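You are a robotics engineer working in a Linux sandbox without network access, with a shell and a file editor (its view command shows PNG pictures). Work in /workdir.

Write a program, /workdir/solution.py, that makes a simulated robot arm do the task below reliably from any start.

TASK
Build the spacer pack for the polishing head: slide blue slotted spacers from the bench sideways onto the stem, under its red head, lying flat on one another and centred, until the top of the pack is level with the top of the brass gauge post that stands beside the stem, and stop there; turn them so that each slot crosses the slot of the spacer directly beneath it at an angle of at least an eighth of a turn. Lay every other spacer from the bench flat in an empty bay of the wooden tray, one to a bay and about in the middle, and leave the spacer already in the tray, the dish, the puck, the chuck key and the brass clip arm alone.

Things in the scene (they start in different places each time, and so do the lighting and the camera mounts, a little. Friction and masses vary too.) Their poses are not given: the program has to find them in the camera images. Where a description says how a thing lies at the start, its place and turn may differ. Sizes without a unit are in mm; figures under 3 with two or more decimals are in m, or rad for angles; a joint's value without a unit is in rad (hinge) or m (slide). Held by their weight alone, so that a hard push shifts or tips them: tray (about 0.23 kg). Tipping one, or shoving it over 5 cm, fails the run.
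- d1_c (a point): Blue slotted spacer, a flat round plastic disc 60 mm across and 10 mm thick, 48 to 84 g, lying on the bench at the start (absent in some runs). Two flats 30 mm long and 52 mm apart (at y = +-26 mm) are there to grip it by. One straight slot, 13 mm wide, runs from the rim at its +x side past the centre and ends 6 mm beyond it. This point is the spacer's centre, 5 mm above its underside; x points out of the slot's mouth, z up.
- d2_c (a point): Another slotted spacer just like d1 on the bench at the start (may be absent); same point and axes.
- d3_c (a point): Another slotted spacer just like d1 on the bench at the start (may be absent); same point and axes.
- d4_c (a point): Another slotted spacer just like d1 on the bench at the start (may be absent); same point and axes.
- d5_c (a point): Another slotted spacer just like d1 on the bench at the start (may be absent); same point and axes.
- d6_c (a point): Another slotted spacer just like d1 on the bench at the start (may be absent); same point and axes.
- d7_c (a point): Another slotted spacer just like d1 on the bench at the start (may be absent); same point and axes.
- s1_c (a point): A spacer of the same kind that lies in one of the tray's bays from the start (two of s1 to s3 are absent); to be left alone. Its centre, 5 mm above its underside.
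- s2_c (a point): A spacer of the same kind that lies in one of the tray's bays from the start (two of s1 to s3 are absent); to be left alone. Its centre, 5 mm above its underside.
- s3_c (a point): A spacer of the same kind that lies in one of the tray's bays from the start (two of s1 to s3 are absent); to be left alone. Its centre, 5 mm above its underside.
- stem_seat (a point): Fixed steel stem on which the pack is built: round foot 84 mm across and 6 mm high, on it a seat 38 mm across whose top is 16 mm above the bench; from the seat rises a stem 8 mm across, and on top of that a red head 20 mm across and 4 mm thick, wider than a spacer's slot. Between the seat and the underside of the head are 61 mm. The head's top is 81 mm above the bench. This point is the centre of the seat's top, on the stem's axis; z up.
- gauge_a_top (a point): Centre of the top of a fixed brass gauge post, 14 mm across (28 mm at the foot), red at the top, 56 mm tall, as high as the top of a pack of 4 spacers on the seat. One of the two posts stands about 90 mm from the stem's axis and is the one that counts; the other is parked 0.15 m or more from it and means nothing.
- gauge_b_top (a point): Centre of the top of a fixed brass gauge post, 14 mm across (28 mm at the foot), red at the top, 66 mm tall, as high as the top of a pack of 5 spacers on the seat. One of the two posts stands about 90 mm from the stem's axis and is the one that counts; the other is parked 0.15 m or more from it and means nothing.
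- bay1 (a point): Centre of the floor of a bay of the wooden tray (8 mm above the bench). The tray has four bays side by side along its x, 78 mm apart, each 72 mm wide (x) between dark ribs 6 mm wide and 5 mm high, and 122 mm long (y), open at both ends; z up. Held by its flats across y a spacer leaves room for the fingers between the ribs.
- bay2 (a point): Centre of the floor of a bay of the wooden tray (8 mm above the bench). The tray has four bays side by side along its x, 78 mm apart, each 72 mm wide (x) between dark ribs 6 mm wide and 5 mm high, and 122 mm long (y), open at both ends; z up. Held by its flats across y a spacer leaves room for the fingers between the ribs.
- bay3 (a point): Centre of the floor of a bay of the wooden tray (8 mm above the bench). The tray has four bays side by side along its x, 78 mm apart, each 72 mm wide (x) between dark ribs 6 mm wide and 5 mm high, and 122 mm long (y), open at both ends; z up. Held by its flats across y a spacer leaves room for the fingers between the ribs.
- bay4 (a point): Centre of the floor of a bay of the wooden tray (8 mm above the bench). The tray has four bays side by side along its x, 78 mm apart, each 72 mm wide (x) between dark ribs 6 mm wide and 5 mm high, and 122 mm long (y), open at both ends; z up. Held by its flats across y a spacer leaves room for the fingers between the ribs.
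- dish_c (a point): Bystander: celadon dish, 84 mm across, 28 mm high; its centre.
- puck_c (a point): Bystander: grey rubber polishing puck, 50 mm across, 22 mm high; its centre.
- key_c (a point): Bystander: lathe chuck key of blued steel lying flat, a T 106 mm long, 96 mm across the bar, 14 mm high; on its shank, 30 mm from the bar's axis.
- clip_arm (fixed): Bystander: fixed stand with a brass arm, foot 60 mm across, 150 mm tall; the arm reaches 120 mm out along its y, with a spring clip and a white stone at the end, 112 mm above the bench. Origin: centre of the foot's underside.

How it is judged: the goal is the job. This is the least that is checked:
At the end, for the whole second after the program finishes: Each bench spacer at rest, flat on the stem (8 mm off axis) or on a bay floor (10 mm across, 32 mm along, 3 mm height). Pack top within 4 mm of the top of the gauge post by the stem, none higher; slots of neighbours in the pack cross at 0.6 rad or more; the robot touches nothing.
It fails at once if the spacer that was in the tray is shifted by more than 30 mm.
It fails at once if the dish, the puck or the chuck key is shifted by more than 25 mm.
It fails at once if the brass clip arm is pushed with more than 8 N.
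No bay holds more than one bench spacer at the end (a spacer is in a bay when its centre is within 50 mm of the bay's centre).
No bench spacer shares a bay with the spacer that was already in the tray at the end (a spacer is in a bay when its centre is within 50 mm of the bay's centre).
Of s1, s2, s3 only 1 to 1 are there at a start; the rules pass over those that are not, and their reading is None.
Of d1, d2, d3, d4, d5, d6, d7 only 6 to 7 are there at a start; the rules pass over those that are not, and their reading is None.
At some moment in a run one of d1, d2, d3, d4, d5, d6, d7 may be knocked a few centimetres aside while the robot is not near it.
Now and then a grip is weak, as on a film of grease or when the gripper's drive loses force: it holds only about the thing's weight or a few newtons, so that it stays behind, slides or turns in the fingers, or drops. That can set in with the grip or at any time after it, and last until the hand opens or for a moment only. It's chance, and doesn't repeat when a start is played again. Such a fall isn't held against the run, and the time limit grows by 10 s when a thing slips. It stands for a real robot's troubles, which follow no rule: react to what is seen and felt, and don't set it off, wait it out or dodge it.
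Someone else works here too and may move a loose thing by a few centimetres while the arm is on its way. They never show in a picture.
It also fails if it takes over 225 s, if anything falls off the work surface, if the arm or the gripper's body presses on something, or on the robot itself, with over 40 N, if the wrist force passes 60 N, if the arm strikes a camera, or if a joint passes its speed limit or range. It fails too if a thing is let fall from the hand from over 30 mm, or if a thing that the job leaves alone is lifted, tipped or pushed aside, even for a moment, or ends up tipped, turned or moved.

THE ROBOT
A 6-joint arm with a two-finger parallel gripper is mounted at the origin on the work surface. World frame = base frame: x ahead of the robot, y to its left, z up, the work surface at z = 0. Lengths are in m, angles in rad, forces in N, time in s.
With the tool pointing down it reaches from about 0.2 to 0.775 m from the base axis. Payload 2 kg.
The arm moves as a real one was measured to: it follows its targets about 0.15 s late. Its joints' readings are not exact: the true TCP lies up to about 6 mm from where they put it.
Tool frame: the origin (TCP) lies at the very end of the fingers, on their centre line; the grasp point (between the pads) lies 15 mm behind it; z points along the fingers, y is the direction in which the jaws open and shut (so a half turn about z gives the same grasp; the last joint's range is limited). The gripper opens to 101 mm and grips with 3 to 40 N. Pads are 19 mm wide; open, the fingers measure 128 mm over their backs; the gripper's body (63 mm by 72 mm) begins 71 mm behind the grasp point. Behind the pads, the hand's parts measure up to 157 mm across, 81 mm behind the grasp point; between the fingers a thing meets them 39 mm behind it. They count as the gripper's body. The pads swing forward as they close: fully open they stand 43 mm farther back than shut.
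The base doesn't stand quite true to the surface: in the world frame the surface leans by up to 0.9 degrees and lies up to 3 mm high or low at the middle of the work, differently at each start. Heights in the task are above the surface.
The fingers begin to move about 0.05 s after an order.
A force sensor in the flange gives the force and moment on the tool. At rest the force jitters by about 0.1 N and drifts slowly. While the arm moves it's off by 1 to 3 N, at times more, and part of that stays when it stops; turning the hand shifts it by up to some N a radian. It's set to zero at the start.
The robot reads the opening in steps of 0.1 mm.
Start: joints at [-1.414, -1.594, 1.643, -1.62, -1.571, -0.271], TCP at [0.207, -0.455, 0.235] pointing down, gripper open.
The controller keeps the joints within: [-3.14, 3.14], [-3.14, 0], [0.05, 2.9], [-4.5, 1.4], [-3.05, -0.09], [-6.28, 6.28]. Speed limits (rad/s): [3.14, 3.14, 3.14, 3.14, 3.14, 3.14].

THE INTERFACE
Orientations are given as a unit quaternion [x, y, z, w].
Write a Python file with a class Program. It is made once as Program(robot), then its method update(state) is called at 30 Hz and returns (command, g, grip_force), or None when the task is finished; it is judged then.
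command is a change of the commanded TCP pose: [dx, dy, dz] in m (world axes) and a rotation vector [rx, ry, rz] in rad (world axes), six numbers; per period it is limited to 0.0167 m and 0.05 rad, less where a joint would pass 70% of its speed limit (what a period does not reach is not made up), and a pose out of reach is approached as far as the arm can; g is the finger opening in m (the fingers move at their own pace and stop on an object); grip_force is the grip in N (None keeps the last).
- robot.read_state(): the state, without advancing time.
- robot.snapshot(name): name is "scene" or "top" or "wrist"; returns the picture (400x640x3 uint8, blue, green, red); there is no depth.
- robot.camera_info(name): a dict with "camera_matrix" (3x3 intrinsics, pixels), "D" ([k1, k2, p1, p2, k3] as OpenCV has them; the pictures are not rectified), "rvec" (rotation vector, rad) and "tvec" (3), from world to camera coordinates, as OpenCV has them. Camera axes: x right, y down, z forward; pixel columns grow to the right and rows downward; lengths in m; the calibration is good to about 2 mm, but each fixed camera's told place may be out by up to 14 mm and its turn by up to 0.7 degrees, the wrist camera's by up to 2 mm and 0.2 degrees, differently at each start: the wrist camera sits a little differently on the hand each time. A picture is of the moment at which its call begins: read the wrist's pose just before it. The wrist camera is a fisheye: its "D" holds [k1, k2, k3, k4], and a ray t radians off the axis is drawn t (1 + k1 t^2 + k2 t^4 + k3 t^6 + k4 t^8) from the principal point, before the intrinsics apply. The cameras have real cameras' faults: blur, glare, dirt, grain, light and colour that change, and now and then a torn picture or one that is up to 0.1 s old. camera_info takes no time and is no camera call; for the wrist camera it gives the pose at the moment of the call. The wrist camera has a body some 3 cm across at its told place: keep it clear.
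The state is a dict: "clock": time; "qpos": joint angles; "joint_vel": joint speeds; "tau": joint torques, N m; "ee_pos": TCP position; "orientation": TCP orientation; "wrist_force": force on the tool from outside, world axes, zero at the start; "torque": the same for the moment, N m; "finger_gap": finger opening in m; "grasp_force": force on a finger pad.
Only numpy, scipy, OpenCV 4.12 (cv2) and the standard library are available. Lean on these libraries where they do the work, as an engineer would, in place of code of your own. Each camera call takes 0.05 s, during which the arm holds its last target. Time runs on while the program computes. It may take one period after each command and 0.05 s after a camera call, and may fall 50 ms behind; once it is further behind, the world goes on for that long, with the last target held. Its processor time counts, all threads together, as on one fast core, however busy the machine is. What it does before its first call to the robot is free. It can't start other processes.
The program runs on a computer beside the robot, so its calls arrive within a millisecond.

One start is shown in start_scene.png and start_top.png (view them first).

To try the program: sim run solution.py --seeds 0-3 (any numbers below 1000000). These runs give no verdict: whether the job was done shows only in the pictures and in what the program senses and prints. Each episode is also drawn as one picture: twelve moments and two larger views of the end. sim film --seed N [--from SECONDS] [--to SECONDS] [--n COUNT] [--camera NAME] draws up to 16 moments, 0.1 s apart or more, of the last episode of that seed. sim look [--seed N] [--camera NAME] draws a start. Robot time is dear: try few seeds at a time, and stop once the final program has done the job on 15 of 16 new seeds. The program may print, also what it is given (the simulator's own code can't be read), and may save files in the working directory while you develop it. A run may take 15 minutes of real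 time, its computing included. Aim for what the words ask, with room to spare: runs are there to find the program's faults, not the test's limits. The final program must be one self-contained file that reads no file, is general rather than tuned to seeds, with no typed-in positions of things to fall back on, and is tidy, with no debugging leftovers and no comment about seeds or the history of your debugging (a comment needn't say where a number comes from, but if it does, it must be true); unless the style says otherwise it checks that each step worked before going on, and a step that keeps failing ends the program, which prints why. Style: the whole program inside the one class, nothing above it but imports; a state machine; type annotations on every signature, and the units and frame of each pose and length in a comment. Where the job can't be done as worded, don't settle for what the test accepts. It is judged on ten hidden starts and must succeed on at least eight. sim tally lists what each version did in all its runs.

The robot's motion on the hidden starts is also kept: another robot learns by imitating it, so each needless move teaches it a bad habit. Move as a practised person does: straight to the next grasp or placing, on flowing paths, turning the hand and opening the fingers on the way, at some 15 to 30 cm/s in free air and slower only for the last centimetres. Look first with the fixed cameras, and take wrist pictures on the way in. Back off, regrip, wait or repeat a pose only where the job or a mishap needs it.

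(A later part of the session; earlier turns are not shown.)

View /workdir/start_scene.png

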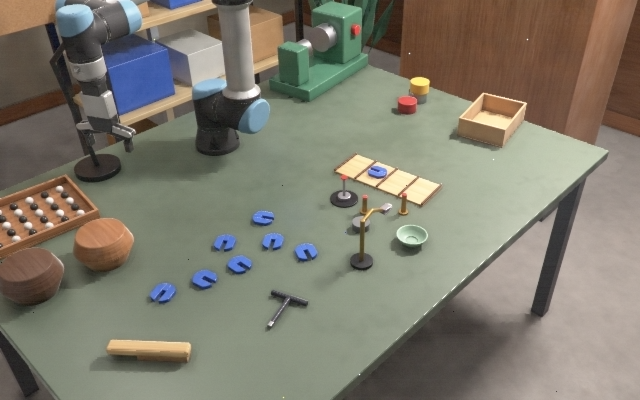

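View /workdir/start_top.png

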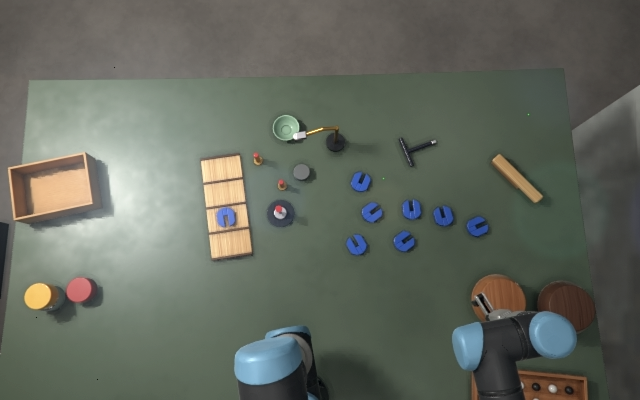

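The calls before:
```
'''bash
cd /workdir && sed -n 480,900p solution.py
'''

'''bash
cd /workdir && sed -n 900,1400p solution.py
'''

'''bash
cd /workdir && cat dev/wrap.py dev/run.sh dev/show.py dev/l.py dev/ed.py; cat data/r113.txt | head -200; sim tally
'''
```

```text

    def _grip_verdict(self, sure: bool) -> str:
        """Whether a carry may go on, given whether its end has been seen well."""
        if self.grasped.askew > 2:
            return "askew"
        return "go" if sure and not self.grasped.askew else "wait"

    def _dropped(self) -> bool:
        """Whether the held spacer is gone; also notes any sign that it has moved in the fingers."""
        if self.held is None:
            return False
        gap = self.now["finger_gap"]
        self.grasped.shaken |= abs(gap - self.grasped.gap) > 0.0004 or self.now["grasp_force"] < self.GRIP / 2
        return gap < self.grip.width - self.SQUEEZE + 0.001

    # ------------------------------------------------------------------ the map

    def _new_spacer(self, pose: np.ndarray, rumoured: bool = False) -> Record:
        """A spacer on the bench. "home" is a clear place for it; a "rumoured" one has turned up
        during the work and is yet to be seen by the wrist camera."""
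        home = self.spacers[0].home if rumoured else pose
        return Record(pose=pose.copy(), home=home.copy(), place="bench", bay=-1, misses=0,
                      fallen=rumoured, rumoured=rumoured)

    def _behind_pack(self, yaw: float) -> np.ndarray:
        """About where a spacer comes to lie that slides off the pack with its slot at this yaw."""
        place = self.stem[:2] - 0.065 * np.array([np.cos(yaw), np.sin(yaw)])
        return np.r_[place, self._bench(place)[0] + self.THICK, 0, 0, yaw]

    def _shift_map(self, shift: np.ndarray, but: Record | None = None) -> None:
        """Moves all that the fixed cameras gave by [dx, dy], to agree with the wrist camera."""
        loose = [s.pose for s in self.spacers if s.place == "bench" and s is not but]
        for place in (*self.shifts.values(), self.stem, self.post, self.parked, self.tray,
                      *self.clip_arm, *self.clutter, *loose, *(spacer.home for spacer in self.spacers)):
            place[:2] += shift

    def _bench(self, at: np.ndarray) -> tuple[float, float]:
        """World z of the bench under a point, and its standard error.

        The bench is a plane fitted to the soundings: [1, dx, dy, z] for a height felt at (dx, dy)
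        from the middle, and [0, dx, dy, dz] for the rise between where a spacer was taken and set down.
        """
        rows = np.reshape(self.soundings, (-1, 4)) / 0.0006
        covariance = np.linalg.inv(rows[:, :3].T @ rows[:, :3] + np.diag(np.array([0.005, 0.009, 0.009]) ** -2))
        here = np.r_[1.0, at[:2] - self.BENCH[0]]
        return float(here @ covariance @ rows[:, :3].T @ rows[:, 3]), float(np.sqrt(here @ covariance @ here))

    def _expected(self, at: np.ndarray, above: float) -> tuple[float, float]:
        """World z of a point this far above the bench, and how far sight may overrule it."""
        level, error = self._bench(at)
        return level + above, error if error > self.KNOWN else 0.0002

    def _pack_level(self, index: int) -> float:
        """World z of the centre of the pack's spacer of this index."""
        level, error = self._bench(self.stem)
        return (level if error < self.KNOWN else self.stem[2] - self.HEAD) + self.SEAT + (index + 0.5) * self.THICK

    def _raised(self, spacer: Record) -> bool:
        """Whether a spacer may have fallen on something other than the bare bench."""
        return spacer.fallen and (spacer.pose[2] - self._bench(spacer.pose)[0] > self.THICK / 2 + 0.004
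                                  or np.linalg.norm(spacer.pose[:2] - self.stem[:2]) < 0.07
                                  or self._over_tray(spacer.pose, self.RADIUS))

    def _from_stem(self) -> float:
        """How far the held spacer's centre is from the stem's axis; infinite if it is above the head."""
        below = self.held is not None and self.aim[2] < self.stem[2]
        return float(np.linalg.norm(self.aim[:2] - self.stem[:2])) if below else np.inf

    def _half_on(self) -> bool:
        """Whether the held spacer has the stem in its slot, at the height of the pack's top."""
        return self._from_stem() < self.RADIUS and abs(self.aim[2] - self._pack_level(len(self.pack)) - 0.003) < 0.006

    def _bays(self, tray: np.ndarray) -> np.ndarray:
        """The [x, y] of the four bays' centres, for a pose of the tray."""
        return tray[:2] + np.outer((np.arange(4) - 1.5) * self.BAY_PITCH, [np.cos(tray[5]), np.sin(tray[5])])

    def _in_tray_frame(self, pose: np.ndarray, bay: int | None = None) -> np.ndarray:
        """How far a pose lies from the centre of the tray or of a bay, along the tray's x and y."""
        offset = pose[:2] - (self.tray[:2] if bay is None else self._bays(self.tray)[bay])
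        return np.abs(offset @ self._matrix(self.tray)[:2, :2])

    def _over_tray(self, pose: np.ndarray, margin: float = 0.0) -> bool:
        return bool(np.all(self._in_tray_frame(pose) - margin < self.TRAY_HALF))

    def _in_its_bay(self, spacer: Record) -> bool:
        return bool(np.all(self._in_tray_frame(spacer.pose, spacer.bay) < (0.005, 0.012)))

    def _obstacles(self, but: Record | None = None) -> np.ndarray:
        """Known things as upright cylinders: rows of [x, y, radius, world z of bottom and top]."""
        pile = self.SEAT + len(self.pack) * self.THICK
        things = [(self.stem, 0.010, 0, self.HEAD), (self.stem, 0.042, 0, 0.006), (self.clip_arm[0], 0.03, 0, 0.012),
                  (self.stem, self.RADIUS if self.pack else 0.019, 0, pile),
                  (self._bays(self.tray)[self.taken_bay], 0.04, 0, self.BAY_FLOOR + self.THICK)]
        things += [(post, *size) for post in (self.post, self.parked) for size in ((0.007, 0, 0.066), (0.014, 0, 0.005))]
        things += [(point, *piece[1:]) for point, piece in zip(self.clip_arm, self.CLIP_ARM)]
        rows = [(*at[:2], radius, *(self._bench(at)[0] + np.array(heights))) for at, radius, *heights in things]
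        rows += [(*s.pose[:2], self.RADIUS, -1.0, s.pose[2] + self.THICK / 2) for s in self.spacers
                 if s.place in ("bench", "bay") and s is not but]
        return np.array(rows)

    def _rescan(self, lost: Record | None = None) -> None:
        """Brings the map up to date with the fixed cameras; a lost spacer may be anywhere."""
        views = [self._look(name) for name in self.shifts]
        found = [self._lying_spacers(view) for view in views]
        seen = self._merge(found)
        known = [spacer for spacer in self.spacers if spacer.place != "pack"]
        reaches = [1.0 if spacer is lost else 0.04 if spacer.place == "hand" else 0.12 for spacer in known]
        pairs = self._pair([spacer.pose for spacer in known], seen, reaches)
        for index, match in pairs.items():
            spacer, off = known[index], np.linalg.norm(seen[match][:2] - known[index].pose[:2])
            if off > {"bench": 0.018, "bay": 0.033, "hand": np.inf}[spacer.place]:
                print(f"a spacer lies {off:.3f} m from where it was")
                spacer.fallen |= spacer.place == "bay"
                spacer.pose, spacer.place = seen[match], "bench"
        for match in set(range(len(seen))) - set(pairs.values()):
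            if np.linalg.norm(seen[match][:2] - self.stem[:2]) < 0.16 or all(
                    len(rows) and cdist([seen[match][:2]], rows[:, :2]).min() < 0.03 for rows in found):
                print("one more spacer has come into sight")
                self.spacers.append(self._new_spacer(seen[match], True))

    def _lying_spacers(self, view: Record) -> np.ndarray:
        """Poses of the spacers that a fixed camera shows, but for those to be left alone."""
        poses = self._find_spacers(view, *self.BENCH, self.THICK)
        for pose in poses:
            floor = self.BAY_FLOOR * self._over_tray(pose, 0.02)
            pose[:2] += (view.eye[:2] - pose[:2]) * floor / view.eye[2]
            pose[2] += self._bench(pose)[0] + floor
        return poses[[not self._left_alone(view, pose) for pose in poses]]

    def _left_alone(self, view: Record, pose: np.ndarray) -> bool:
        """Whether what looks like a spacer at this pose is the tray's own spacer or the pack."""
        if np.all(self._in_tray_frame(pose, self.taken_bay) < (self.BAY_PITCH / 2, self.TRAY_HALF[1])):
            return True
        top = np.r_[self.stem[:2], self._pack_level(len(self.pack))]
        shadow = view.eye + (top - view.eye) * (pose[2] - view.eye[2]) / (top[2] - view.eye[2])
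        return bool(cdist([pose[:2]], np.linspace(top[:2], shadow[:2], 5)).min() < 0.022)

    @staticmethod
    def _pair(places: list, seen: list, reaches: list) -> dict[int, int]:
        """Pairs known places with seen poses by index, none farther apart than the place's reach."""
        if not len(places) or not len(seen):
            return {}
        apart = cdist([place[:2] for place in places], [pose[:2] for pose in seen])
        gain = (apart < np.array(reaches)[:, None]) / (apart + 0.01)
        return {int(row): int(column) for row, column in zip(*linear_sum_assignment(-gain)) if gain[row, column]}

    # ------------------------------------------------------------------ planning

    @staticmethod
    def _pad_setback(opening: float) -> float:
        """How far the fingers' ends stand behind the TCP at an opening (55 mm swinging links)."""
        shut = 0.058
        return 0.055 * float(np.cos(shut) - np.cos(np.arcsin(np.sin(shut) + opening / 0.11)))

    def _heel(self, opening: float, pitch: float) -> float:
        """The height of the fingers' lowest corner over the grip frame's origin, with that frame pitched."""
        tip = self.tool[:3, 3] - self._pad_setback(opening) * self.tool[:3, 2]
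        return float(np.cos(pitch) * tip[2] - np.sin(pitch) * tip[0] - self.PAD * np.sin(self.LEAN - pitch))

    def _hand(self, opening: float, loaded: bool = False) -> np.ndarray:
        """The hand as upright cylinders: rows of [x, y, z (grip frame), radius, half height]."""
        half, back = opening / 2, self._pad_setback(opening)
        side = [(x, half + 0.006, back + 0.005, 0.007, 0.005) for x in (0.004, -0.004)]         # pads
        side += [(0, half + 0.009, back + 0.022, 0.011, 0.012), (0, half + 0.016, back + 0.047, 0.014, 0.012),
                 (0, 0.022, 0.075, 0.018, 0.012)]                                               # links
        side += [(x, 0.019, z, 0.018, 0.012) for x in (0.015, -0.015) for z in (0.098, 0.122, 0.146, 0.17)]  # body
        parts = [(x, sign * y, -z, *size) for x, y, z, *size in side for sign in (1, -1)]
        parts = np.array(parts + [(x, 0, -0.173, 0.022, 0.02) for x in (0.055, 0.098)])         # camera
        parts[:, :3] = parts[:, :3] @ self.tool[:3, :3].T + self.tool[:3, 3]                    # from the tool frame
        return np.vstack([parts, (0, 0, 0, self.RADIUS, self.THICK / 2)]) if loaded else parts

    @staticmethod
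    def _clearance(poses: np.ndarray, hand: np.ndarray, obstacles: np.ndarray) -> np.ndarray:
        """The least gap between the hand and the obstacles at each of some poses of the grip frame."""
        obstacles = obstacles[cdist(obstacles[:, :2], poses[:, :2]).min(1) < 0.15]
        turns = Rotation.from_euler("xyz", poses[:, 3:]).as_matrix()
        parts = (poses[:, None, :3] + hand[:, :3] @ turns.transpose(0, 2, 1)).reshape(-1, 3)
        radius, half = np.tile(hand[:, 3:].T, len(poses))[..., None]
        beside = cdist(parts[:, :2], obstacles[:, :2]) - obstacles[:, 2] - radius
        over = np.maximum(parts[:, 2:] - obstacles[:, 4], obstacles[:, 3] - parts[:, 2:]) - half
        return np.maximum(beside, over).reshape(len(poses), -1).min(1, initial=1.0)

    def _best_grip(self, spacer: Record) -> Record:
        """The plainest grip that leaves room for the hand.

        A grip may be narrower, moved along the flats, shallower, leaning further back (under the
        clip arm) or turned so that it takes the spacer across its rim.
        """
        obstacles = self._obstacles(spacer)
        if np.linalg.norm(spacer.pose[:2] - spacer.home[:2]) > 0.012:
            near = self.clutter[np.linalg.norm(self.clutter - spacer.pose[:2], axis=1) < 0.08]
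            obstacles = np.vstack([obstacles, *((*spot, 0.002, -1.0, self._bench(spot)[0] + 0.03) for spot in near)])
        obstacles[:, 4] -= 0.003                    # the fingers may pass closer above than beside
        best = Record(cost=np.inf)
        for kind, (price, turn, lean, spread, along, rise) in enumerate(self.grips):
            if price >= best.cost:
                break
            width = 2 * self.RADIUS if turn else self.FLATS
            grip = Record(kind=kind, plain=not (turn or lean), turn=turn, lean=lean, along=along, rise=rise,
                          width=width, opening=width + spread)
            pose = self._grip_pose(spacer, grip)
            way_in = np.array([self._lifted(pose, height) for height in (0, 0.01, 0.03, 0.05)])
            room = min(self._clearance(way_in, self._hand(grip.opening), obstacles).min(),
                       self._clearance(pose[None], self._hand(width), obstacles)[0])
            grip.tight, grip.cost = room < 0.002, price + 200 * max(0.004 - room, 0)
            if grip.cost < best.cost:
                best = grip
        return best

    def _grip_pose(self, spacer: Record, grip: Record) -> np.ndarray:
        """The pose of the grip frame that takes the spacer with this grip."""
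        x, y, z, _, _, yaw = spacer.pose
        z += self.SOLE + grip.rise - self.THICK / 2 - self._heel(grip.width, -grip.lean)
        outward = np.arctan2(y, x)
        return np.array([x + grip.along * np.cos(yaw), y + grip.along * np.sin(yaw), z, 0, -grip.lean,
                         outward + self._wrap(yaw + grip.turn - outward)])

    @staticmethod
    def _lifted(pose: np.ndarray, height: float) -> np.ndarray:
        """A pose of the grip frame raised by a height; a hand that leans further back draws back too."""
        back = 1.7 * height * min(pose[4], 0.0)
        return pose + (back * np.cos(pose[5]), back * np.sin(pose[5]), height, 0, 0, 0)

    def _carry_pose(self, rest: np.ndarray, above: float) -> np.ndarray:
        """The pose of the grip frame that has the held spacer this far above a pose."""
        pose = self._pose(self._matrix(rest) @ np.linalg.inv(self._matrix(self.held)), rest[5])
        pose[2] += above
        return pose

    def _held_pose(self) -> np.ndarray:
        """The pose of the held spacer."""
        return self._pose(self._matrix(self.trail[-1]) @ self._matrix(self.held), self.aim[5])

    def _heading(self) -> float:
        """The yaw at which to slide the held spacer on: crossing the slot beneath, and handy."""
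        yaws = np.r_[self.aim[5], np.arctan2(self.stem[1], self.stem[0]) + np.linspace(-1.5, 1.7, 65)]
        entries = np.zeros((len(yaws), 6))
        entries[:, :2] = self.stem[:2] - self.ENTRY * np.c_[np.cos(yaws), np.sin(yaws)]
        entries[:, 2], entries[:, 5] = self._pack_level(len(self.pack)) + self.HOVER, yaws
        room = self._clearance(entries, self._hand(self.FLATS), self._obstacles())
        cost = np.linalg.norm(entries[:, :2] - self.aim[:2], axis=1) + 0.08 * np.abs(yaws - self.aim[5])
        cost += 50 * np.maximum(0.01 - room, 0)
        least = np.full(len(yaws), self.CROSSING)
        cost[0], least[0] = -1.0 if self._half_on() else np.inf, self.CROSSING - 0.2
        if self.pack:
            cost += 10.0 * (np.abs(np.sin(yaws - self.pack[-1].pose[5])) < np.sin(least))
        return float(yaws[cost.argmin()])

    def _route(self, goal: Callable[[], np.ndarray], lowest: float, entry: np.ndarray | None = None,
               opening: float | None = None) -> Callable[[], np.ndarray]:
        """The shortest clear arch to a goal that may still shift, as a function giving its poses.

        It cruises at least `lowest` above the bench and comes down on the goal, or on the point
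        at the offset `entry` [dx, dy, dz] from it, from where it runs straight in. A spacer that
        is held by the stem is first drawn back from it.
        """
        start = [self.aim.copy()]
        if self._from_stem() < self.ENTRY - 0.003:
            ahead = np.array([np.cos(self.aim[5]), np.sin(self.aim[5]), 0, 0, 0, 0])
            start.append(start[0] + 0.003 * self.UP)
            start.append(start[1] - (self.ENTRY + 0.005 - (self.stem - self.aim) @ ahead) * ahead)
        ground = self._bench(self.aim)[0]
        lowest = min(lowest, 0.03 + np.linalg.norm(goal()[:2] - self.aim[:2]))

        def arch(height: float, rounding: float, detour: float) -> np.ndarray:
            end, leave = goal(), start[-1]
            last = self._lifted(end, 0.022) if entry is None else end + np.r_[entry, 0, 0, 0]
            top = max(ground + height, last[2] + 0.004)
            first = self._lifted(leave, np.clip(top - 0.004 - leave[2], 0, 0.02))
            rise, fall = self._lifted(first, max(top - first[2], 0)), self._lifted(last, top - last[2])
            middle = (rise + fall) / 2
            middle[:2] *= 1 - detour / np.linalg.norm(middle[:2])
            corners = [(pose, 0.004) for pose in start[1:]] + [(first, 0.0), (rise, rounding), (middle, 0.1)]
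            return self._round(start[0], corners + [(fall, rounding), (last, 0.0 if entry is None else 0.012)], end)

        loaded = self.held is not None
        hand = self._hand(self.grip.width if loaded else self.opening if opening is None else opening, loaded)
        obstacles = self._obstacles(self.target if opening is None else None)

        def cost(shape: tuple[float, float, float]) -> float:
            curve = arch(*shape)
            arc = self._arc(curve)
            marks = np.arange(0, arc[-1], 0.008)
            poses = np.column_stack([np.interp(marks, arc, column) for column in curve.T])
            shortfall = np.maximum(0.018 - self._clearance(poses, hand, obstacles), 0)
            return float(arc[-1] + 500 * (shortfall ** 2).sum())

        heights = [lowest] + [height for height in (0.06, 0.09, 0.107) if height > lowest]
        best = min(product(heights, (0.07, 0.025), (0.0, 0.05, 0.11)), key=cost)

        def course() -> np.ndarray:
            return arch(*best)

        return course

    @staticmethod
    def _round(start: np.ndarray, corners: list[tuple[np.ndarray, float]], end: np.ndarray) -> np.ndarray:
        """Poses along a line through corners, each cut by a parabola of the given reach."""
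        points = np.array([start, *(pose for pose, _ in corners), end])
        reach = np.array([0.0, *(size for _, size in corners), 0.0])
        legs = np.diff(points, axis=0)
        lengths = np.maximum(np.linalg.norm(legs[:, :3], axis=1), reach[:-1] + reach[1:]) + 1e-9
        t = np.linspace(0, 1, 9)[:, None]
        bends = [points[i] - (1 - t) ** 2 * legs[i - 1] * reach[i] / lengths[i - 1]
                 + t ** 2 * legs[i] * reach[i] / lengths[i] for i in range(1, len(points) - 1)]
        return np.vstack([start, *bends, end])

    def _arc(self, curve: np.ndarray) -> np.ndarray:
        """Path length up to each pose of a curve, turns included."""
        steps = np.diff(curve, axis=0) * np.repeat([1.0, self.TURN_ARM], 3)
        return np.r_[0.0, np.cumsum(np.linalg.norm(steps, axis=1) + 1e-9)]

    # ------------------------------------------------------------------ motion

    def _follow(self, course: Callable[[], np.ndarray], watch: Callable[[float], str], gate: float = 0.0) -> Step:
        """Runs along a course; returns "arrived" or what stopped it.

        `watch` is given the way still to go. It answers "go", "creep", "wait" (stay at least
        `gate` before the end) or a reason to stop.
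        """
        mark, speed, waited = 0.0, 0.0, 0.0
        while True:
            curve = course()
            arc, marks = self._arc(curve), np.arange(len(curve))
            gone = float(np.interp(mark, marks, arc))
            left = arc[-1] - gone
            if left < 1e-5:
                return "arrived"
            if self._dropped():
                return "dropped"
            if np.linalg.norm(self.now["wrist_force"] - self.force_zero) > self.BUMP:
                self._halt(self.trail[0])
                yield from self._pause(0.4)
                return "blocked"
            verdict = watch(left)
            if verdict not in ("go", "creep", "wait"):
                return verdict
            free = max(left - gate, 0.0) if verdict == "wait" else left
            waited = waited + self.period if free < 0.001 else 0.0
            if waited > 1.5:
                return "not seen clearly"
            speed = min(speed + self.ACCELERATION * self.period, np.interp(left, *self.SPEEDS),
                        np.sqrt(2 * self.ACCELERATION * free), self.CREEP["fingers"] if verdict == "creep" else np.inf)
            mark = float(np.interp(gone + min(speed * self.period, free), arc, marks))
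            self.aim = np.array([np.interp(mark, marks, column) for column in curve.T])
            yield

    def _creep_down(self, deepest: float, speed: float) -> Generator[None, None, bool]:
        """Lowers the hand until it touches something, at most to this world z; tells whether it did."""
        zero, began = self.force_zero[2], self.now["clock"]
        while self.trail[-1][2] > deepest + 0.0005 and self.now["clock"] < began + 5 and not self._dropped():
            if self.now["wrist_force"][2] - zero > self.TOUCH:
                return True
            zero += 0.1 * (self.now["wrist_force"][2] - zero)
            self.aim[2] = max(deepest, self.aim[2] - speed * self.period)
            yield
        return False

    def _glide(self, corners: list[tuple[np.ndarray, float]], end: np.ndarray) -> Step:
        """Runs through fixed corners to a pose."""
        curve = self._round(self.aim, corners, end)

        def course() -> np.ndarray:
            return curve

        def watch(left: float) -> str:
            return "go"

        return (yield from self._follow(course, watch))

    def _withdraw(self, height: float, aside: float) -> Step:
        """Lifts the hand to a height, bending at the top away from the stem and the clip arm."""
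        up = self._lifted(self.aim, max(height - self.aim[2], 0.0))
        outward = up[:2] / np.linalg.norm(up[:2])
        across = np.array([-outward[1], outward[0]])
        way = across * np.copysign(1.0, across @ (up[:2] - self.stem[:2])) if self._over_tray(up) else -outward
        return (yield from self._glide([(up, 0.03)], up + np.r_[aside * way, 0, 0, 0, 0]))

    def _settle(self, within: float) -> Generator[None, None, None]:
        """Waits until the hand is this near its aim, making up any way the controller has cut."""
        began = self.now["clock"]
        while np.linalg.norm(self.trail[-1][:3] - self.aim[:3]) > within and self.now["clock"] < began + 1.5:
            if np.linalg.norm(self.trail[-1] - self.trail[0]) < 0.0002:
                self.sent = self._tcp(self.now)
                yield from self._pause(0.2)
            yield

    def _pause(self, seconds: float) -> Generator[None, None, None]:
        until = self.now["clock"] + seconds
        while self.now["clock"] < until:
            yield

    def _halt(self, pose: np.ndarray) -> None:
        """Aims at a pose of the grip frame at once, without smoothing."""
        self.aim, self.lags = pose.copy(), [pose.copy(), pose.copy()]

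    def _command(self) -> np.ndarray:
        """The change of the TCP pose that follows the smoothed aim, within the controller's limits."""
        share = 1 - np.exp(-self.period / self.SMOOTHING)
        self.lags[0] += share * (self.aim - self.lags[0])
        self.lags[1] += share * (self.lags[0] - self.lags[1])
        wanted = self._matrix(self.lags[1]) @ self.tool
        move = wanted[:3, 3] - self.sent[:3, 3]
        turn = Rotation.from_matrix(wanted[:3, :3] @ self.sent[:3, :3].T).as_rotvec()
        far, wide = np.linalg.norm(move), np.linalg.norm(turn)
        scale = 1 / max(1.0, far / 0.013, wide / 0.048, (far / 0.35 + wide) / 0.068)
        self.sent[:3, 3] += scale * move
        self.sent[:3, :3] = Rotation.from_rotvec(scale * turn).as_matrix() @ self.sent[:3, :3]
        return scale * np.r_[move, turn]

    # ------------------------------------------------------------------ frames

    @staticmethod
    def _wrap(angle: Any) -> Any:
        return (angle + np.pi) % (2 * np.pi) - np.pi

    @staticmethod
    def _matrix(pose: np.ndarray) -> np.ndarray:
        matrix = np.eye(4)
        matrix[:3, :3], matrix[:3, 3] = Rotation.from_euler("xyz", pose[3:]).as_matrix(), pose[:3]
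        return matrix
```

```text
        return matrix

    def _pose(self, matrix: np.ndarray, yaw: float = 0.0) -> np.ndarray:
        """The pose of a 4x4 matrix, its yaw taken within half a turn of the given one."""
        pose = np.r_[matrix[:3, 3], Rotation.from_matrix(matrix[:3, :3]).as_euler("xyz")]
        pose[5] = yaw + self._wrap(pose[5] - yaw)
        return pose

    @staticmethod
    def _tcp(state: dict) -> np.ndarray:
        """The measured TCP pose as a 4x4 matrix."""
        matrix = np.eye(4)
        matrix[:3, :3], matrix[:3, 3] = Rotation.from_quat(state["orientation"]).as_matrix(), state["ee_pos"]
        return matrix

    # ------------------------------------------------------------------ models and pictures

    def _build_models(self) -> None:
        """Makes the tool transform, the outlines that are fitted and the patterns that are matched."""
        self.tool = self._matrix(np.r_[self.FINGERTIP, np.pi, -self.LEAN, 0])   # TCP in the grip frame
        self.tool[:3, 3] += self._pad_setback(self.FLATS) * self.tool[:3, 2]

        def arc(radius: float, first: float, last: float, count: int) -> np.ndarray:
            angles = np.radians(np.linspace(first, last, count))
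            normals = np.c_[np.cos(angles), np.sin(angles)]
            return np.c_[radius * normals, normals]

        def line(first: tuple, last: tuple, normal: tuple, count: int) -> np.ndarray:
            return np.c_[np.linspace(first, last, count), np.tile(normal, (count, 1))]

        def outline(pieces: list, top: float, wall: float, tint: str, swell: float) -> Record:
            """Edge points and outward normals, in the thing's frame, on a face at height `top`
            over a wall; `swell` is how far the edges may seem to lie outside their places."""
            rows = np.vstack(pieces)
            return Record(points=np.c_[rows[:, :2], np.full(len(rows), top)], wall=wall, tint=tint,
                          normals=np.c_[rows[:, 2:], np.zeros(len(rows))], swell=swell)

        rims = [arc(self.RADIUS, 135, 225, 22), line((-self.SLOT_END, -0.003), (-self.SLOT_END, 0.003), (1, 0), 3)]
        flats = []
        for side in (1, -1):
            flat, slot = side * self.FLATS / 2, side * self.SLOT / 2
            rims += [arc(self.RADIUS, side * 18, side * 54, 9), line((-0.002, slot), (0.026, slot), (0, -side), 11)]
            flats.append(line((-0.012, flat), (0.012, flat), (0, side), 10))
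        self.outlines = {"spacer": outline(rims + flats, self.THICK / 2, self.THICK, "blue", 0.0003),
                         "held": outline(rims, self.THICK / 2, self.THICK, "blue", 0.0003),  # pads mirror the flats
                         "head": outline([arc(0.010, 0, 350, 36)], 0.0, 0.004, "red", 0.002),
                         "post": outline([arc(0.007, 0, 345, 24)], 0.0, 0.004, "red", 0.002)}

        grips = [(0.7 * abs(turn) + 1.2 * lean + 10 * (self.SPREAD - spread + abs(along)) + 50 * rise, turn, lean, spread, along, rise)
                 for turn, lean, spread, along, rise in product(
                     (0.0, 0.96, -0.96), (0.0, 0.18, 0.36), (self.SPREAD, 0.008), (0.0, 0.007, -0.007), (0.0, 0.003))
                 if not (turn and along) and not (lean and rise)]
        self.grips = sorted(grips)                  # by price, see _best_grip

        self.slot_yaws = np.arange(-36, 36) * np.pi / 36
        patterns = []
        for yaw in self.slot_yaws:
            x, y = self._cells(0.04, self.CELL, yaw)
            depth = np.minimum(np.minimum(self.RADIUS - np.hypot(x, y), self.FLATS / 2 - abs(y)),
                               np.maximum(abs(y) - self.SLOT / 2, -self.SLOT_END - x))
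            pattern = cv2.GaussianBlur(np.clip(depth / self.CELL + 0.5, 0, 1), (0, 0), 1).ravel()
            patterns.append((pattern - pattern.mean()) / np.linalg.norm(pattern - pattern.mean()))
        self.slot_patterns = np.array(patterns, np.float32)
        self.unhidden = cv2.fillPoly(np.pad(np.ones((392, 632), np.float32), 4), [np.int32(self.OUTLINE)], 0)

    @staticmethod
    def _cells(half: float, cell: float, yaw: float = 0.0) -> tuple[np.ndarray, np.ndarray]:
        """The x and y of a square of plan cells, in a frame at its centre turned by yaw."""
        steps = np.arange(-round(half / cell), round(half / cell) + 1) * cell
        x, y = np.meshgrid(steps, steps, indexing="ij")
        return np.cos(yaw) * x + np.sin(yaw) * y, np.cos(yaw) * y - np.sin(yaw) * x

    def _disc(self, radius: float, half: float) -> np.ndarray:
        return np.clip((radius - np.hypot(*self._cells(half, self.CELL))) / self.CELL + 0.5, 0, 1).astype(np.float32)

    def _camera(self, name: str) -> Record:
        """A camera as it stands now: `turn` takes world to camera axes, `eye` is its place."""
        info = self.robot.camera_info(name)
        turn = cv2.Rodrigues(np.asarray(info["rvec"], float))[0]
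        eye = -turn.T @ np.ravel(info["tvec"]) + np.r_[self.shifts.get(name, (0, 0)), 0]
        return Record(name=name, lens=(np.asarray(info["camera_matrix"]), np.asarray(info["D"])), turn=turn, eye=eye)

    def _look(self, name: str, count: int = 1) -> Record:
        """A camera with its picture, the median of `count`."""
        view = self._camera(name)
        if name == "wrist":
            state = self.robot.read_state()
            self.pictured = state["clock"]
            view.grip = self._pose(self._tcp(state) @ np.linalg.inv(self.tool), self.aim[5])
            view.pace = (self.trail[-1] - self.trail[-2]) / self.period if len(self.trail) > 1 else np.zeros(6)
        shots = [self.robot.snapshot(name) for _ in range(count)]
        view.image = (shots[0] if count == 1 else np.sort(shots, axis=0)[count // 2]).astype(np.float32)
        view.tints = {}
        return view

    def _picture_due(self, of: np.ndarray | None = None) -> bool:
        """Whether it is time for a wrist picture, and the given pose would be in it."""
        if self.now["clock"] < self.pictured + self.SHUTTER:
            return False
        return of is None or self._in_sight(self._camera("wrist"), of[:3], 0.02)

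    def _in_sight(self, view: Record, point: np.ndarray, radius: float) -> bool:
        """Whether a level disc about a point shows in a wrist picture."""
        ring = point + radius * np.array([(0, 0, 0), (1, 0, 0), (-1, 0, 0), (0, 1, 0), (0, -1, 0)])
        return bool(self._sample(self.unhidden, self._project(view, ring)[None]).min() > 0.5)

    @staticmethod
    def _project(view: Record, points: np.ndarray) -> np.ndarray:
        """Pixels of world points in a wrist picture."""
        local = (points - view.eye) @ view.turn.T
        local[:, 2] = np.maximum(local[:, 2], 0.001)
        return cv2.fisheye.projectPoints(local[:, None], np.zeros(3), np.zeros(3), *view.lens)[0][:, 0]

    @staticmethod
    def _sample(image: np.ndarray, pixels: np.ndarray) -> np.ndarray:
        return cv2.remap(image, pixels.astype(np.float32), None, cv2.INTER_LINEAR)

    @staticmethod
    def _tint(view: Record, tint: str) -> np.ndarray:
        """How blue, red, brassy, wooden or bright each pixel is."""
        if tint not in view.tints:
            weights = {"blue": (1, -0.35, -0.65), "red": (0, -1, 1), "brass": (-1, 0, 1),
                       "wood": (-1, -1, 2), "bright": (0, 0.4, 0.6)}[tint]
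            image = cv2.transform(view.image, np.float32([weights]))
            if tint == "red":
                image -= np.maximum(view.image[..., 1] - view.image[..., 0], 0)
            if tint in ("red", "brass", "wood"):            # counted from the bench's own tint
                image = np.maximum(image - np.percentile(image[::8, ::8], 35), 0)
            view.tints[tint] = cv2.GaussianBlur(image, (0, 0), 1.2) if view.name == "wrist" else image
        return view.tints[tint]

    def _plan(self, view: Record, image: np.ndarray, centre: np.ndarray, half: tuple, z: float,
              cell: float = CELL) -> np.ndarray:
        """The plan of an image on the plane at world z, over centre [x, y] plus or minus half."""
        rows, columns = (round(size / cell) for size in half)
        corner = np.r_[centre[:2] - cell * np.array([rows, columns]), z] - view.eye
        to_camera = view.turn @ np.c_[(0, cell, 0), (cell, 0, 0), corner]
        rectify = (cv2.fisheye if view.name == "wrist" else cv2).initUndistortRectifyMap
        maps = rectify(*view.lens, np.linalg.inv(to_camera), np.eye(3), (2 * columns + 1, 2 * rows + 1), cv2.CV_32FC1)
        return cv2.remap(image, *maps, cv2.INTER_LINEAR)

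    def _peak(self, score: np.ndarray, centre: np.ndarray, cell: float = CELL) -> tuple[np.ndarray, float]:
        """The [x, y] and the value of the highest cell of a plan."""
        row, column = np.unravel_index(score.argmax(), score.shape)
        near = np.pad(score, 1, "edge")[row:row + 3, column:column + 3]
        between = [0.5 * (a - c) / min(a - 2 * b + c, -1e-9) for a, b, c in (near[:, 1], near[1])]
        return centre[:2] + cell * (np.array([row, column]) + between - np.array(score.shape) // 2), float(score.max())

    @staticmethod
    def _likeness(plan: np.ndarray, pattern: np.ndarray) -> np.ndarray:
        """Normalised correlation with a pattern, damped where the plan has little contrast."""
        pattern = (pattern - pattern.mean()) / np.linalg.norm(pattern - pattern.mean())
        variance = cv2.blur(plan * plan, pattern.shape) - cv2.blur(plan, pattern.shape) ** 2
        return cv2.filter2D(plan, -1, pattern) / np.sqrt(pattern.size * (np.maximum(variance, 0) + 30))

    def _spot(self, plan: np.ndarray, radius: float) -> np.ndarray:
        """How much a disc stands out from its surroundings; 1 is a clear spot."""
        inner = self._disc(radius, radius + 0.013)
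        ring = self._disc(radius + 0.013, radius + 0.013) - self._disc(radius + 0.004, radius + 0.013)
        return cv2.filter2D(plan, -1, inner / inner.sum() - ring / ring.sum()) / 50

    # ------------------------------------------------------------------ finding things

    def _find_spacers(self, view: Record, centre: np.ndarray, half: tuple, top: float,
                      least: float = 0.8) -> np.ndarray:
        """Poses of the spacers that show in a view, taking their upper faces to be at world z `top`."""
        plan = self._plan(view, self._tint(view, "blue"), centre, half, top)
        score = self._likeness(plan, self._disc(0.028, 0.04) - 0.6 * self._disc(0.008, 0.04))
        peaks = (score >= cv2.dilate(score, np.ones((21, 21)))) & (score > 0.45) & (cv2.blur(plan, (15, 15)) > 5)
        padded = np.pad(plan, 18, "edge")
        poses = []
        for cell in np.argwhere(peaks):
            patch = padded[cell[0]:cell[0] + 37, cell[1]:cell[1] + 37]
            windows = np.lib.stride_tricks.sliding_window_view(patch, (33, 33)).reshape(25, -1)
            fits = windows @ self.slot_patterns.T / np.sqrt(33 * 33 * (windows.var(1, keepdims=True) + 9))
            nudge, yaw = np.unravel_index(fits.argmax(), fits.shape)
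            if fits.max() > least:
                place = centre[:2] + self.CELL * (cell + divmod(nudge, 5) - 2 - np.array(plan.shape) // 2)
                poses.append([*place, top - self.THICK / 2, 0, 0, self.slot_yaws[yaw]])
        return np.reshape(poses, (-1, 6))

    @staticmethod
    def _merge(found: list[np.ndarray]) -> list[np.ndarray]:
        """One pose for each spacer that several cameras found, the first camera's by preference."""
        merged: list[np.ndarray] = []
        for pose in np.vstack(found):
            if all(np.linalg.norm(pose[:2] - other[:2]) > 0.035 for other in merged):
                merged.append(pose)
        return merged

    def _find_tray(self, views: list[Record], centre: np.ndarray, half: tuple, yaws: np.ndarray,
                   level: float = 0.0, pull: float = 0.0) -> tuple[np.ndarray, float]:
        """The pose of the tray's floor that best explains the wood and ribs in sight, and how well.

        `level` is the bench's world z; `pull` is the score lost per metre away from `centre`.
        """
        cell, floor = 0.005, level + self.BAY_FLOOR
        wood = ribs = shown = 0.0
        for view in views:
            valid = (view.image[..., 0] < 0.98 * view.image.max()).astype(np.float32)
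            unhidden = self.unhidden if view.name == "wrist" else np.ones_like(valid)
            plans = [self._plan(view, image, centre, half, floor + 0.003, cell)
                     for image in (self._tint(view, "wood"), self._tint(view, "bright"), valid, unhidden)]
            wood += np.clip(plans[0] / 20 - 1.4, -1, 1) * plans[2] * plans[3]
            ribs += np.clip(cv2.morphologyEx(plans[1], cv2.MORPH_BLACKHAT, np.ones((5, 5))) / 20, 0, 1.5) * plans[3]
            shown += plans[3]
        away = cell * np.hypot(*(np.indices(wood.shape) - np.reshape(wood.shape, (2, 1, 1)) // 2))
        best = (-np.inf, None, None)
        for yaw in yaws:
            x, y = self._cells(0.19, cell, yaw)
            depth = np.minimum(self.TRAY_HALF[0] - abs(x), self.TRAY_HALF[1] - abs(y))
            inside = np.clip(depth / cell + 0.5, 0, 1)
            rib = inside * np.clip(1.3 - abs((x + self.BAY_PITCH / 2) % self.BAY_PITCH - self.BAY_PITCH / 2) / cell, 0, 1)
            score = (cv2.filter2D(wood, -1, np.float32((2 * inside - 1) * (depth > -0.02) / inside.sum()), borderType=cv2.BORDER_CONSTANT)
                     + cv2.filter2D(ribs, -1, np.float32(rib / rib.sum() - inside / inside.sum()), borderType=cv2.BORDER_CONSTANT))
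            place, value = self._peak(score / len(views) - pull * away, centre, cell)
            if value > best[0]:
                best = (value, np.r_[place, floor, 0, 0, yaw], inside)
        share = cv2.filter2D(shown, -1, np.float32(best[2] / best[2].sum()), borderType=cv2.BORDER_CONSTANT)
        cell_of_best = np.rint((best[1][:2] - centre[:2]) / cell).astype(int) + np.array(wood.shape) // 2
        return best[1], best[0] / max(share[tuple(cell_of_best)] / len(views), 0.3)

    def _find_fixtures(self, views: list[Record], spacers: np.ndarray) -> bool:
        """Finds the stem, both posts and the clip arm; tells whether stem and post showed clearly."""
        centre, half = self.BENCH

        def plans(tint: str, heights: tuple) -> list[np.ndarray]:
            return [np.array([self._plan(view, self._tint(view, tint), centre, half, z) for z in heights]) for view in views]

        def spots(tint: str, heights: tuple, radius: float) -> np.ndarray:
            return sum(np.clip(self._spot(stack.min(0), radius), 0, 1) for stack in plans(tint, heights))

        def dark_foot(pattern: np.ndarray) -> np.ndarray:
            return sum(np.maximum(self._likeness(stack[0], pattern), 0) ** 2 for stack in ground)

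        def distance(point: np.ndarray) -> np.ndarray:
            x, y = (np.arange(size) - size // 2 for size in ground[0][0].shape)
            return np.hypot(centre[0] + self.CELL * x[:, None] - point[0], centre[1] + self.CELL * y - point[1])

        ground = plans("bright", (0.008,))
< truncated lines 241-268 >
...plan.sum(2) / ground.sum(2)
        hue = np.abs(plan / plan.sum(2, keepdims=True) - ground / ground.sum(2, keepdims=True)).sum(2)
        odd = cv2.morphologyEx(np.uint8((hue > 0.04) | (light > 1.3) | (light < 0.55)), cv2.MORPH_OPEN, np.ones((2, 2)))
        spots = self.BENCH[0] + cell * (np.argwhere(odd) - np.array(odd.shape) // 2)
        spacers = cdist(spots, [spacer.pose[:2] for spacer in self.spacers]).min(1)
        fixtures = cdist(spots, [self.stem[:2], *self._bays(self.tray)]) - (0.055, 0.085, 0.085, 0.085, 0.085)
        return spots[(spacers > 0.045) & (fixtures.min(1) > 0)]

    def _pack_bulge(self, view: Record) -> tuple[float, float] | None:
        """The slot yaw of the spacer that sticks out farthest behind the pack in a fixed camera's
        picture, and by how much; None if the pack is hidden. The head marks the axis."""
        red = self._plan(view, self._tint(view, "red"), self.stem, (0.04, 0.04), self.stem[2] - 0.002)
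        axis, strength = self._peak(self._spot(red, 0.008), self.stem)
        level = self._pack_level(len(self.pack) // 2)
        plan = self._plan(view, self._tint(view, "blue"), axis, (0.075, 0.075), level)
        x, y = self._cells(0.075, self.CELL)
        depth = np.full(x.shape, -1.0)              # m inside the outline that a sound pack would have
        for (index, spacer), face in product(enumerate(self.pack), (-0.5, 0.5)):
            scale = (view.eye[2] - self._pack_level(index) - face * self.THICK) / (view.eye[2] - level)
            there = scale * (x + 1j * y) + (1 - scale) * complex(*(view.eye[:2] - axis))
            there *= np.exp(-1j * spacer.pose[5])
            depth = np.maximum(depth, np.minimum(self.RADIUS - abs(there), self.FLATS / 2 - abs(there.imag)))
        ground, full = np.median(plan[depth < -0.01]), np.percentile(plan[depth > 0.003], 60)
        if strength < 0.3 or full < ground + 20:
            return None

        def extent(blue: np.ndarray) -> np.ndarray:
            """How far it is blue without a break, each 5 degrees from world y towards x."""
            rays = cv2.warpPolar(np.float32(np.maximum(blue.clip(0, 1), depth > 0.009)), (30, 72), (30, 30), 30,
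                                 cv2.INTER_LINEAR + cv2.WARP_FILL_OUTLIERS)
            return self.CELL * np.minimum.accumulate(rays, axis=1).sum(1)

        excess = extent(2 * (plan - ground) / (full - ground) - 0.4) - extent(depth / self.CELL + 0.5)
        if np.median(excess) < -0.005:
            return None
        rears = [round((-np.pi / 2 - spacer.pose[5]) * 36 / np.pi) for spacer in self.pack]
        outs = [np.median(excess.take(range(rear - 3, rear + 4), mode="wrap")) for rear in rears]
        return float(self.pack[int(np.argmax(outs))].pose[5]), float(max(outs) - np.clip(np.median(excess), -0.001, 0.002))

    # ------------------------------------------------------------------ measuring with the wrist camera

    def _fit(self, view: Record, thing: str, guess: np.ndarray, spread: np.ndarray,
             masked: bool = True) -> Record:
        """Fits a thing's outline to the edges in a wrist picture, from a pose guessed within `spread`.

        Gives its pose, that pose's covariance and the share of the outline in sight that fits.
        """
        model = self.outlines[thing]
        image = self._tint(view, model.tint)
        prior = np.diag(np.r_[spread, model.swell] ** -2.0)
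        pose = guess.copy()
        for span in (0.005, 0.003, 0.002):
            turn = self._matrix(pose)[:3, :3]
            arms, normals, up = model.points @ turn.T, model.normals @ turn.T, turn[:, 2]
            points = pose[:3] + arms
            slant = np.einsum("ij,ij->i", normals, points - view.eye) / ((points - view.eye) @ up)
            wall = np.maximum(slant, 0) * model.wall        # m of wall that shows beside the edge
            ends = self._project(view, np.vstack([points - span * normals, points + span * normals]))
            pixels = np.linspace(*ends.reshape(2, -1, 2), 21, axis=1)
            shown = self._sample(self.unhidden if masked else np.ones_like(image), pixels)[:, 8:13].min(1) > 0.5
            profiles = self._sample(image, pixels)
            inside = profiles[:, :8].max(1) - np.percentile(profiles, 10)
            shown &= inside > 0.25 * np.percentile(inside, 90)      # else something is in front of it
            if shown.sum() < 16:
                return Record(pose=pose, support=0.0, shown=0.0)

            fall = -np.gradient(profiles, axis=1)
            index = fall[:, 1:-1].argmax(1) + 1
            before, peak, after = (fall[np.arange(len(fall)), index + step] for step in (-1, 0, 1))
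            exact = index + np.clip(0.5 * (before - after) / np.minimum(before + after - 2 * peak, -1e-6), -0.5, 0.5)
            error = (exact - 10) * span / 10 - 0.2 * wall
            found = shown & (peak >= np.maximum(before, after)) & (peak > max(0.3 * np.percentile(peak[shown], 75), span * 40))

            pull = normals - slant[:, None] * up
            axes = Rotation.from_euler("z", pose[5]).as_matrix()
            jacobian = np.c_[pull, np.cross(arms, pull) @ axes, np.ones(len(pull))]
            noise = np.hypot(0.0004, 0.6 * wall)
            change = np.zeros(7)
            for scale in (span, span / 2, 0.0006, 0.0006):
                weight = found / noise ** 2 / (1 + ((error - jacobian @ change) / np.maximum(scale, noise)) ** 2)
                normal = jacobian.T @ (jacobian * weight[:, None]) + prior
                change = np.linalg.solve(normal, jacobian.T @ (weight * error) + prior @ np.r_[guess - pose, 0])
            pose = pose + change[:6]
        support = (found & (abs(error - jacobian @ change) < 2 * noise)).sum() / shown.sum()
        return Record(pose=pose, covariance=np.linalg.inv(normal)[:6, :6], support=support, shown=shown.mean())

    @staticmethod
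    def _new_track() -> Record:
        """Sightings of one thing, and the clock at which the latest agreed with earlier ones."""
        return Record(sightings=[], agreed=-np.inf)

    def _sure(self, track: Record, within: float) -> bool:
        return self.now["clock"] - track.agreed < within

    def _fuse(self, view: Record, fit: Record, track: Record, pose: np.ndarray, z: tuple[float, float]) -> None:
        """Adds a fit to a thing's track and writes the pose that best explains it into `pose`.

        `z` is the thing's expected world z and its spread. Each sighting is taken to be timely,
        from a late picture, or wrong; recent ones count more, so a thing that moves is followed.
        """
        ray = fit.pose[:3] - view.eye
        fit.covariance = fit.covariance + np.diag([0.0003] * 3 + [0.04, 0.04, 0.015]) ** 2
        fit.covariance[:3, :3] += np.outer(ray, ray) * self.RANGE_ERROR ** 2
        fit.pose[5] = pose[5] + self._wrap(fit.pose[5] - pose[5])
        fit.grip = view.grip
        fit.pace = np.r_[view.pace[:3] + np.cross(view.pace[3:], fit.pose[:3] - view.grip[:3]), view.pace[3:]]
        track.sightings = track.sightings[-self.MEMORY:] + [fit]

        poses, covariances = [], []                 # by sighting, then timely or late
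        for each in track.sightings:
            drift = 0.0015 * abs(each.grip[5] - view.grip[5]) + 0.006 * np.linalg.norm(each.grip[:3] - view.grip[:3])
            base = each.covariance + np.diag([drift ** 2] * 3 + [0] * 3)
            poses.append([each.pose, each.pose - 0.045 * each.pace])
            covariances.append([base + np.outer(each.pace, each.pace) * spread ** 2 for spread in (0.005, 0.03)])
        poses, weights = np.array(poses), np.linalg.inv(covariances)
        odds = np.sqrt(np.linalg.det(weights))
        odds *= (1.0, 0.15) / odds[:, :1]
        prior = np.diag(self.UP / z[1] ** 2)
        best = (-np.inf, pose, None)
        for seed in np.eye(len(poses))[-3:]:
            trust = np.outer(seed, (1.0, 0.0))
            for _ in range(4):
                covariance = np.linalg.inv(np.einsum("nk,nkij->ij", trust, weights) + prior)
                mean = covariance @ (np.einsum("nk,nkij,nkj->i", trust, weights, poses) + prior[2] * z[0])
                misfit = np.einsum("nki,nkij,nkj->nk", poses - mean, np.linalg.inv(covariances + covariance), poses - mean)
                likely = odds * np.exp(-misfit / 2)
                trust = likely / (likely.sum(1, keepdims=True) + 1e-4) + 1e-6 * np.outer(seed, (1.0, 0.0))
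            vote = np.log(likely.sum(1) + 1e-4) @ 0.6 ** np.arange(len(poses))[::-1]
            if vote > best[0]:
                best = (vote, mean, trust.sum(1) > 0.5)
        pose[:] = best[1]
        track.agreed = self.pictured if best[2][-1] and best[2].sum() > 1 else -np.inf

    def _sight_spacer(self, view: Record, spacer: Record, track: Record) -> None:
        """Updates a lying spacer's pose from a wrist picture."""
        seen = [pose for pose in self._find_spacers(view, spacer.pose, (0.12, 0.12), spacer.pose[2] + self.THICK / 2, 0.7)
                if not self._left_alone(view, pose)]
        others = [other.pose for other in self.spacers if other.place in ("bench", "bay") and other is not spacer]
        match = self._pair([spacer.pose, *others], seen, [0.09] * (1 + len(others))).get(0)
        guesses = [spacer.pose * (1, 1, 1, 0, 0, 1)]
        if match is not None:
            guesses = [seen[match], seen[match] + (0, 0, 0, 0, 0, np.pi)] + guesses
        for guess in guesses:
            fit = self._fit(view, "spacer", guess, self.ASKEW if spacer.fallen else self.FLAT)
            if fit.support > 0.65 and fit.support * fit.shown > (0.3 if track.sightings else 0.45):
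                z, leeway = self._expected(fit.pose, self.THICK / 2)
                raised = self._raised(Record(fallen=spacer.fallen, pose=fit.pose))
                return self._fuse(view, fit, track, spacer.pose, (z, 0.02 if raised else leeway))

    def _sight_held(self, view: Record) -> None:
        """Updates the held spacer's place in the grip frame, and counts pictures that show it askew."""
        grip = self._matrix(view.grip)
        local = Record(**vars(view))
        local.turn, local.eye = view.turn @ grip[:3, :3], (view.eye - grip[:3, 3]) @ grip[:3, :3]
        fit = self._fit(local, "held", self.held, np.array([0.005, 0.005, 1e-4, 1e-3, 1e-3, 1e-3]), False)
        if fit.support > 0.6:
            self.asides.append(fit.pose[1])
            self.held[:2] = self.held[0] + 0.6 * (fit.pose[0] - self.held[0]), np.median(self.asides)
        if fit.support > 0.6 and not self.grasped.shaken:
            self.grasped.askew = 0
            return
        free = self._fit(local, "held", self.held, np.array([0.008, 0.001, 0.003, 1e-3, 0.2, 1e-3]), False)
        turned = free.support > 0.6 and abs(free.pose[4]) > 0.2
        unlike = self.grasped.shaken and max(fit.support, free.support) < 0.6
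        self.grasped.askew = self.grasped.askew + 1 if turned or unlike or abs(self.held[0]) > 0.012 else 0

    def _sight_red(self, view: Record, thing: str, pose: np.ndarray, radius: float) -> Record | None:
        """Finds and fits a red top that is expected near a pose."""
        if not self._in_sight(view, pose[:3], radius):
            return None
        place, strength = self._peak(self._spot(self._plan(view, self._tint(view, "red"), pose, (0.035, 0.035), pose[2]), radius), pose)
        fit = self._fit(view, thing, np.r_[place, pose[2], 0, 0, 0], np.array([0.005, 0.005, 0.01, 1e-3, 1e-3, 1e-3])) if strength > 0.2 else None
        return fit if fit is not None and fit.support > 0.7 and fit.shown > 0.8 else None

    def _sight_stem(self, view: Record, aiming: bool = False) -> None:
        """Sights head and post. When `aiming` at the stem this updates the head's pose, and until
        a spacer is on, the map goes with it."""
        fit = self._sight_red(view, "head", self.stem, 0.010)
        if fit is None:
            return
        self._sight_post(view, fit.pose)
        stem = self.stem.copy()
        self._fuse(view, fit, self.head, stem, self._expected(stem, self.HEAD))
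        if aiming and self._sure(self.head, 0.1):
            if not self.pack:
                self._shift_map(stem[:2] - self.stem[:2])
            self.stem[:3] = stem[:3]

    def _sight_post(self, view: Record, head: np.ndarray) -> None:
        """Notes the ray to the post's top: its [dx, dy] from the head at the head's height, and its
        [dx, dy] per metre of descent. Taken against the head, the camera's errors cancel."""
        fit = self._sight_red(view, "post", self.post, 0.007)
        if fit is not None:
            to_head, to_post = ((point[:2] - view.eye[:2]) / (view.eye[2] - point[2]) for point in (head, fit.pose))
            self.post_rays.append(np.r_[(to_post - to_head) * (view.eye[2] - self.stem[2]), to_post])

    def _pack_size(self) -> int | None:
        """The number of spacers that the post asks for, or None while its height is unclear."""
        rays = np.reshape(self.post_rays, (-1, 4))
        if len(rays) < 4 or np.linalg.norm(rays[:, 2:].std(0)) < 0.06:
            return None
        scatter = {}
        for count, height in self.POSTS.items():
            tops = rays[:, :2] + (self.HEAD - height) * rays[:, 2:]
            scatter[count] = np.linalg.norm(tops - np.median(tops, axis=0), axis=1).mean()
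        best, other = sorted(scatter, key=scatter.get)
        return best if scatter[other] > 1.3 * scatter[best] else None

    def _sight_tray(self, view: Record, floor: float, track: Record) -> None:
        """Updates the tray's pose from a wrist picture, given the world z of its floor."""
        yaws = self.tray[5] + np.array([-0.05, 0, 0.05])
        pose, match = self._find_tray([view], self.tray, (0.21, 0.16), yaws, floor - self.BAY_FLOOR, 2.0)
        if match > 0.35:
            fit = Record(pose=pose, covariance=np.diag([0.0015, 0.0015, 0.01, 0.01, 0.01, 0.03]) ** 2)
            self._fuse(view, fit, track, self.tray, (floor, 0.0005))

    def _lies_right(self, spacer: Record) -> bool:
        """Checks in wrist pictures that a spacer just let go is centred on its place.

        If they show nothing clearly, an undisturbed grip and a felt contact vouch for it.
        """
        right = not self.grasped.shaken
        for _ in range(2):
            view = self._look("wrist")
            guesses = [spacer.pose, *self._find_spacers(view, spacer.pose, (0.07, 0.07), spacer.pose[2] + self.THICK / 2, 0.7)]
            fits = [self._fit(view, "spacer", guess, np.array([0.005, 0.005, 0.001, 1e-3, 1e-3, 0.05]), False)
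                    for guess in guesses if np.linalg.norm(guess[:2] - spacer.pose[:2]) < 0.04]
            best = fits[int(np.argmax([fit.support * fit.shown for fit in fits]))]
            if best.support * best.shown > 0.5:
                spacer.pose[:2] = best.pose[:2]
                right = bool(np.linalg.norm(best.pose[:2] - self.rest[:2]) < 0.0045)
            if right:
                break
        return right
```

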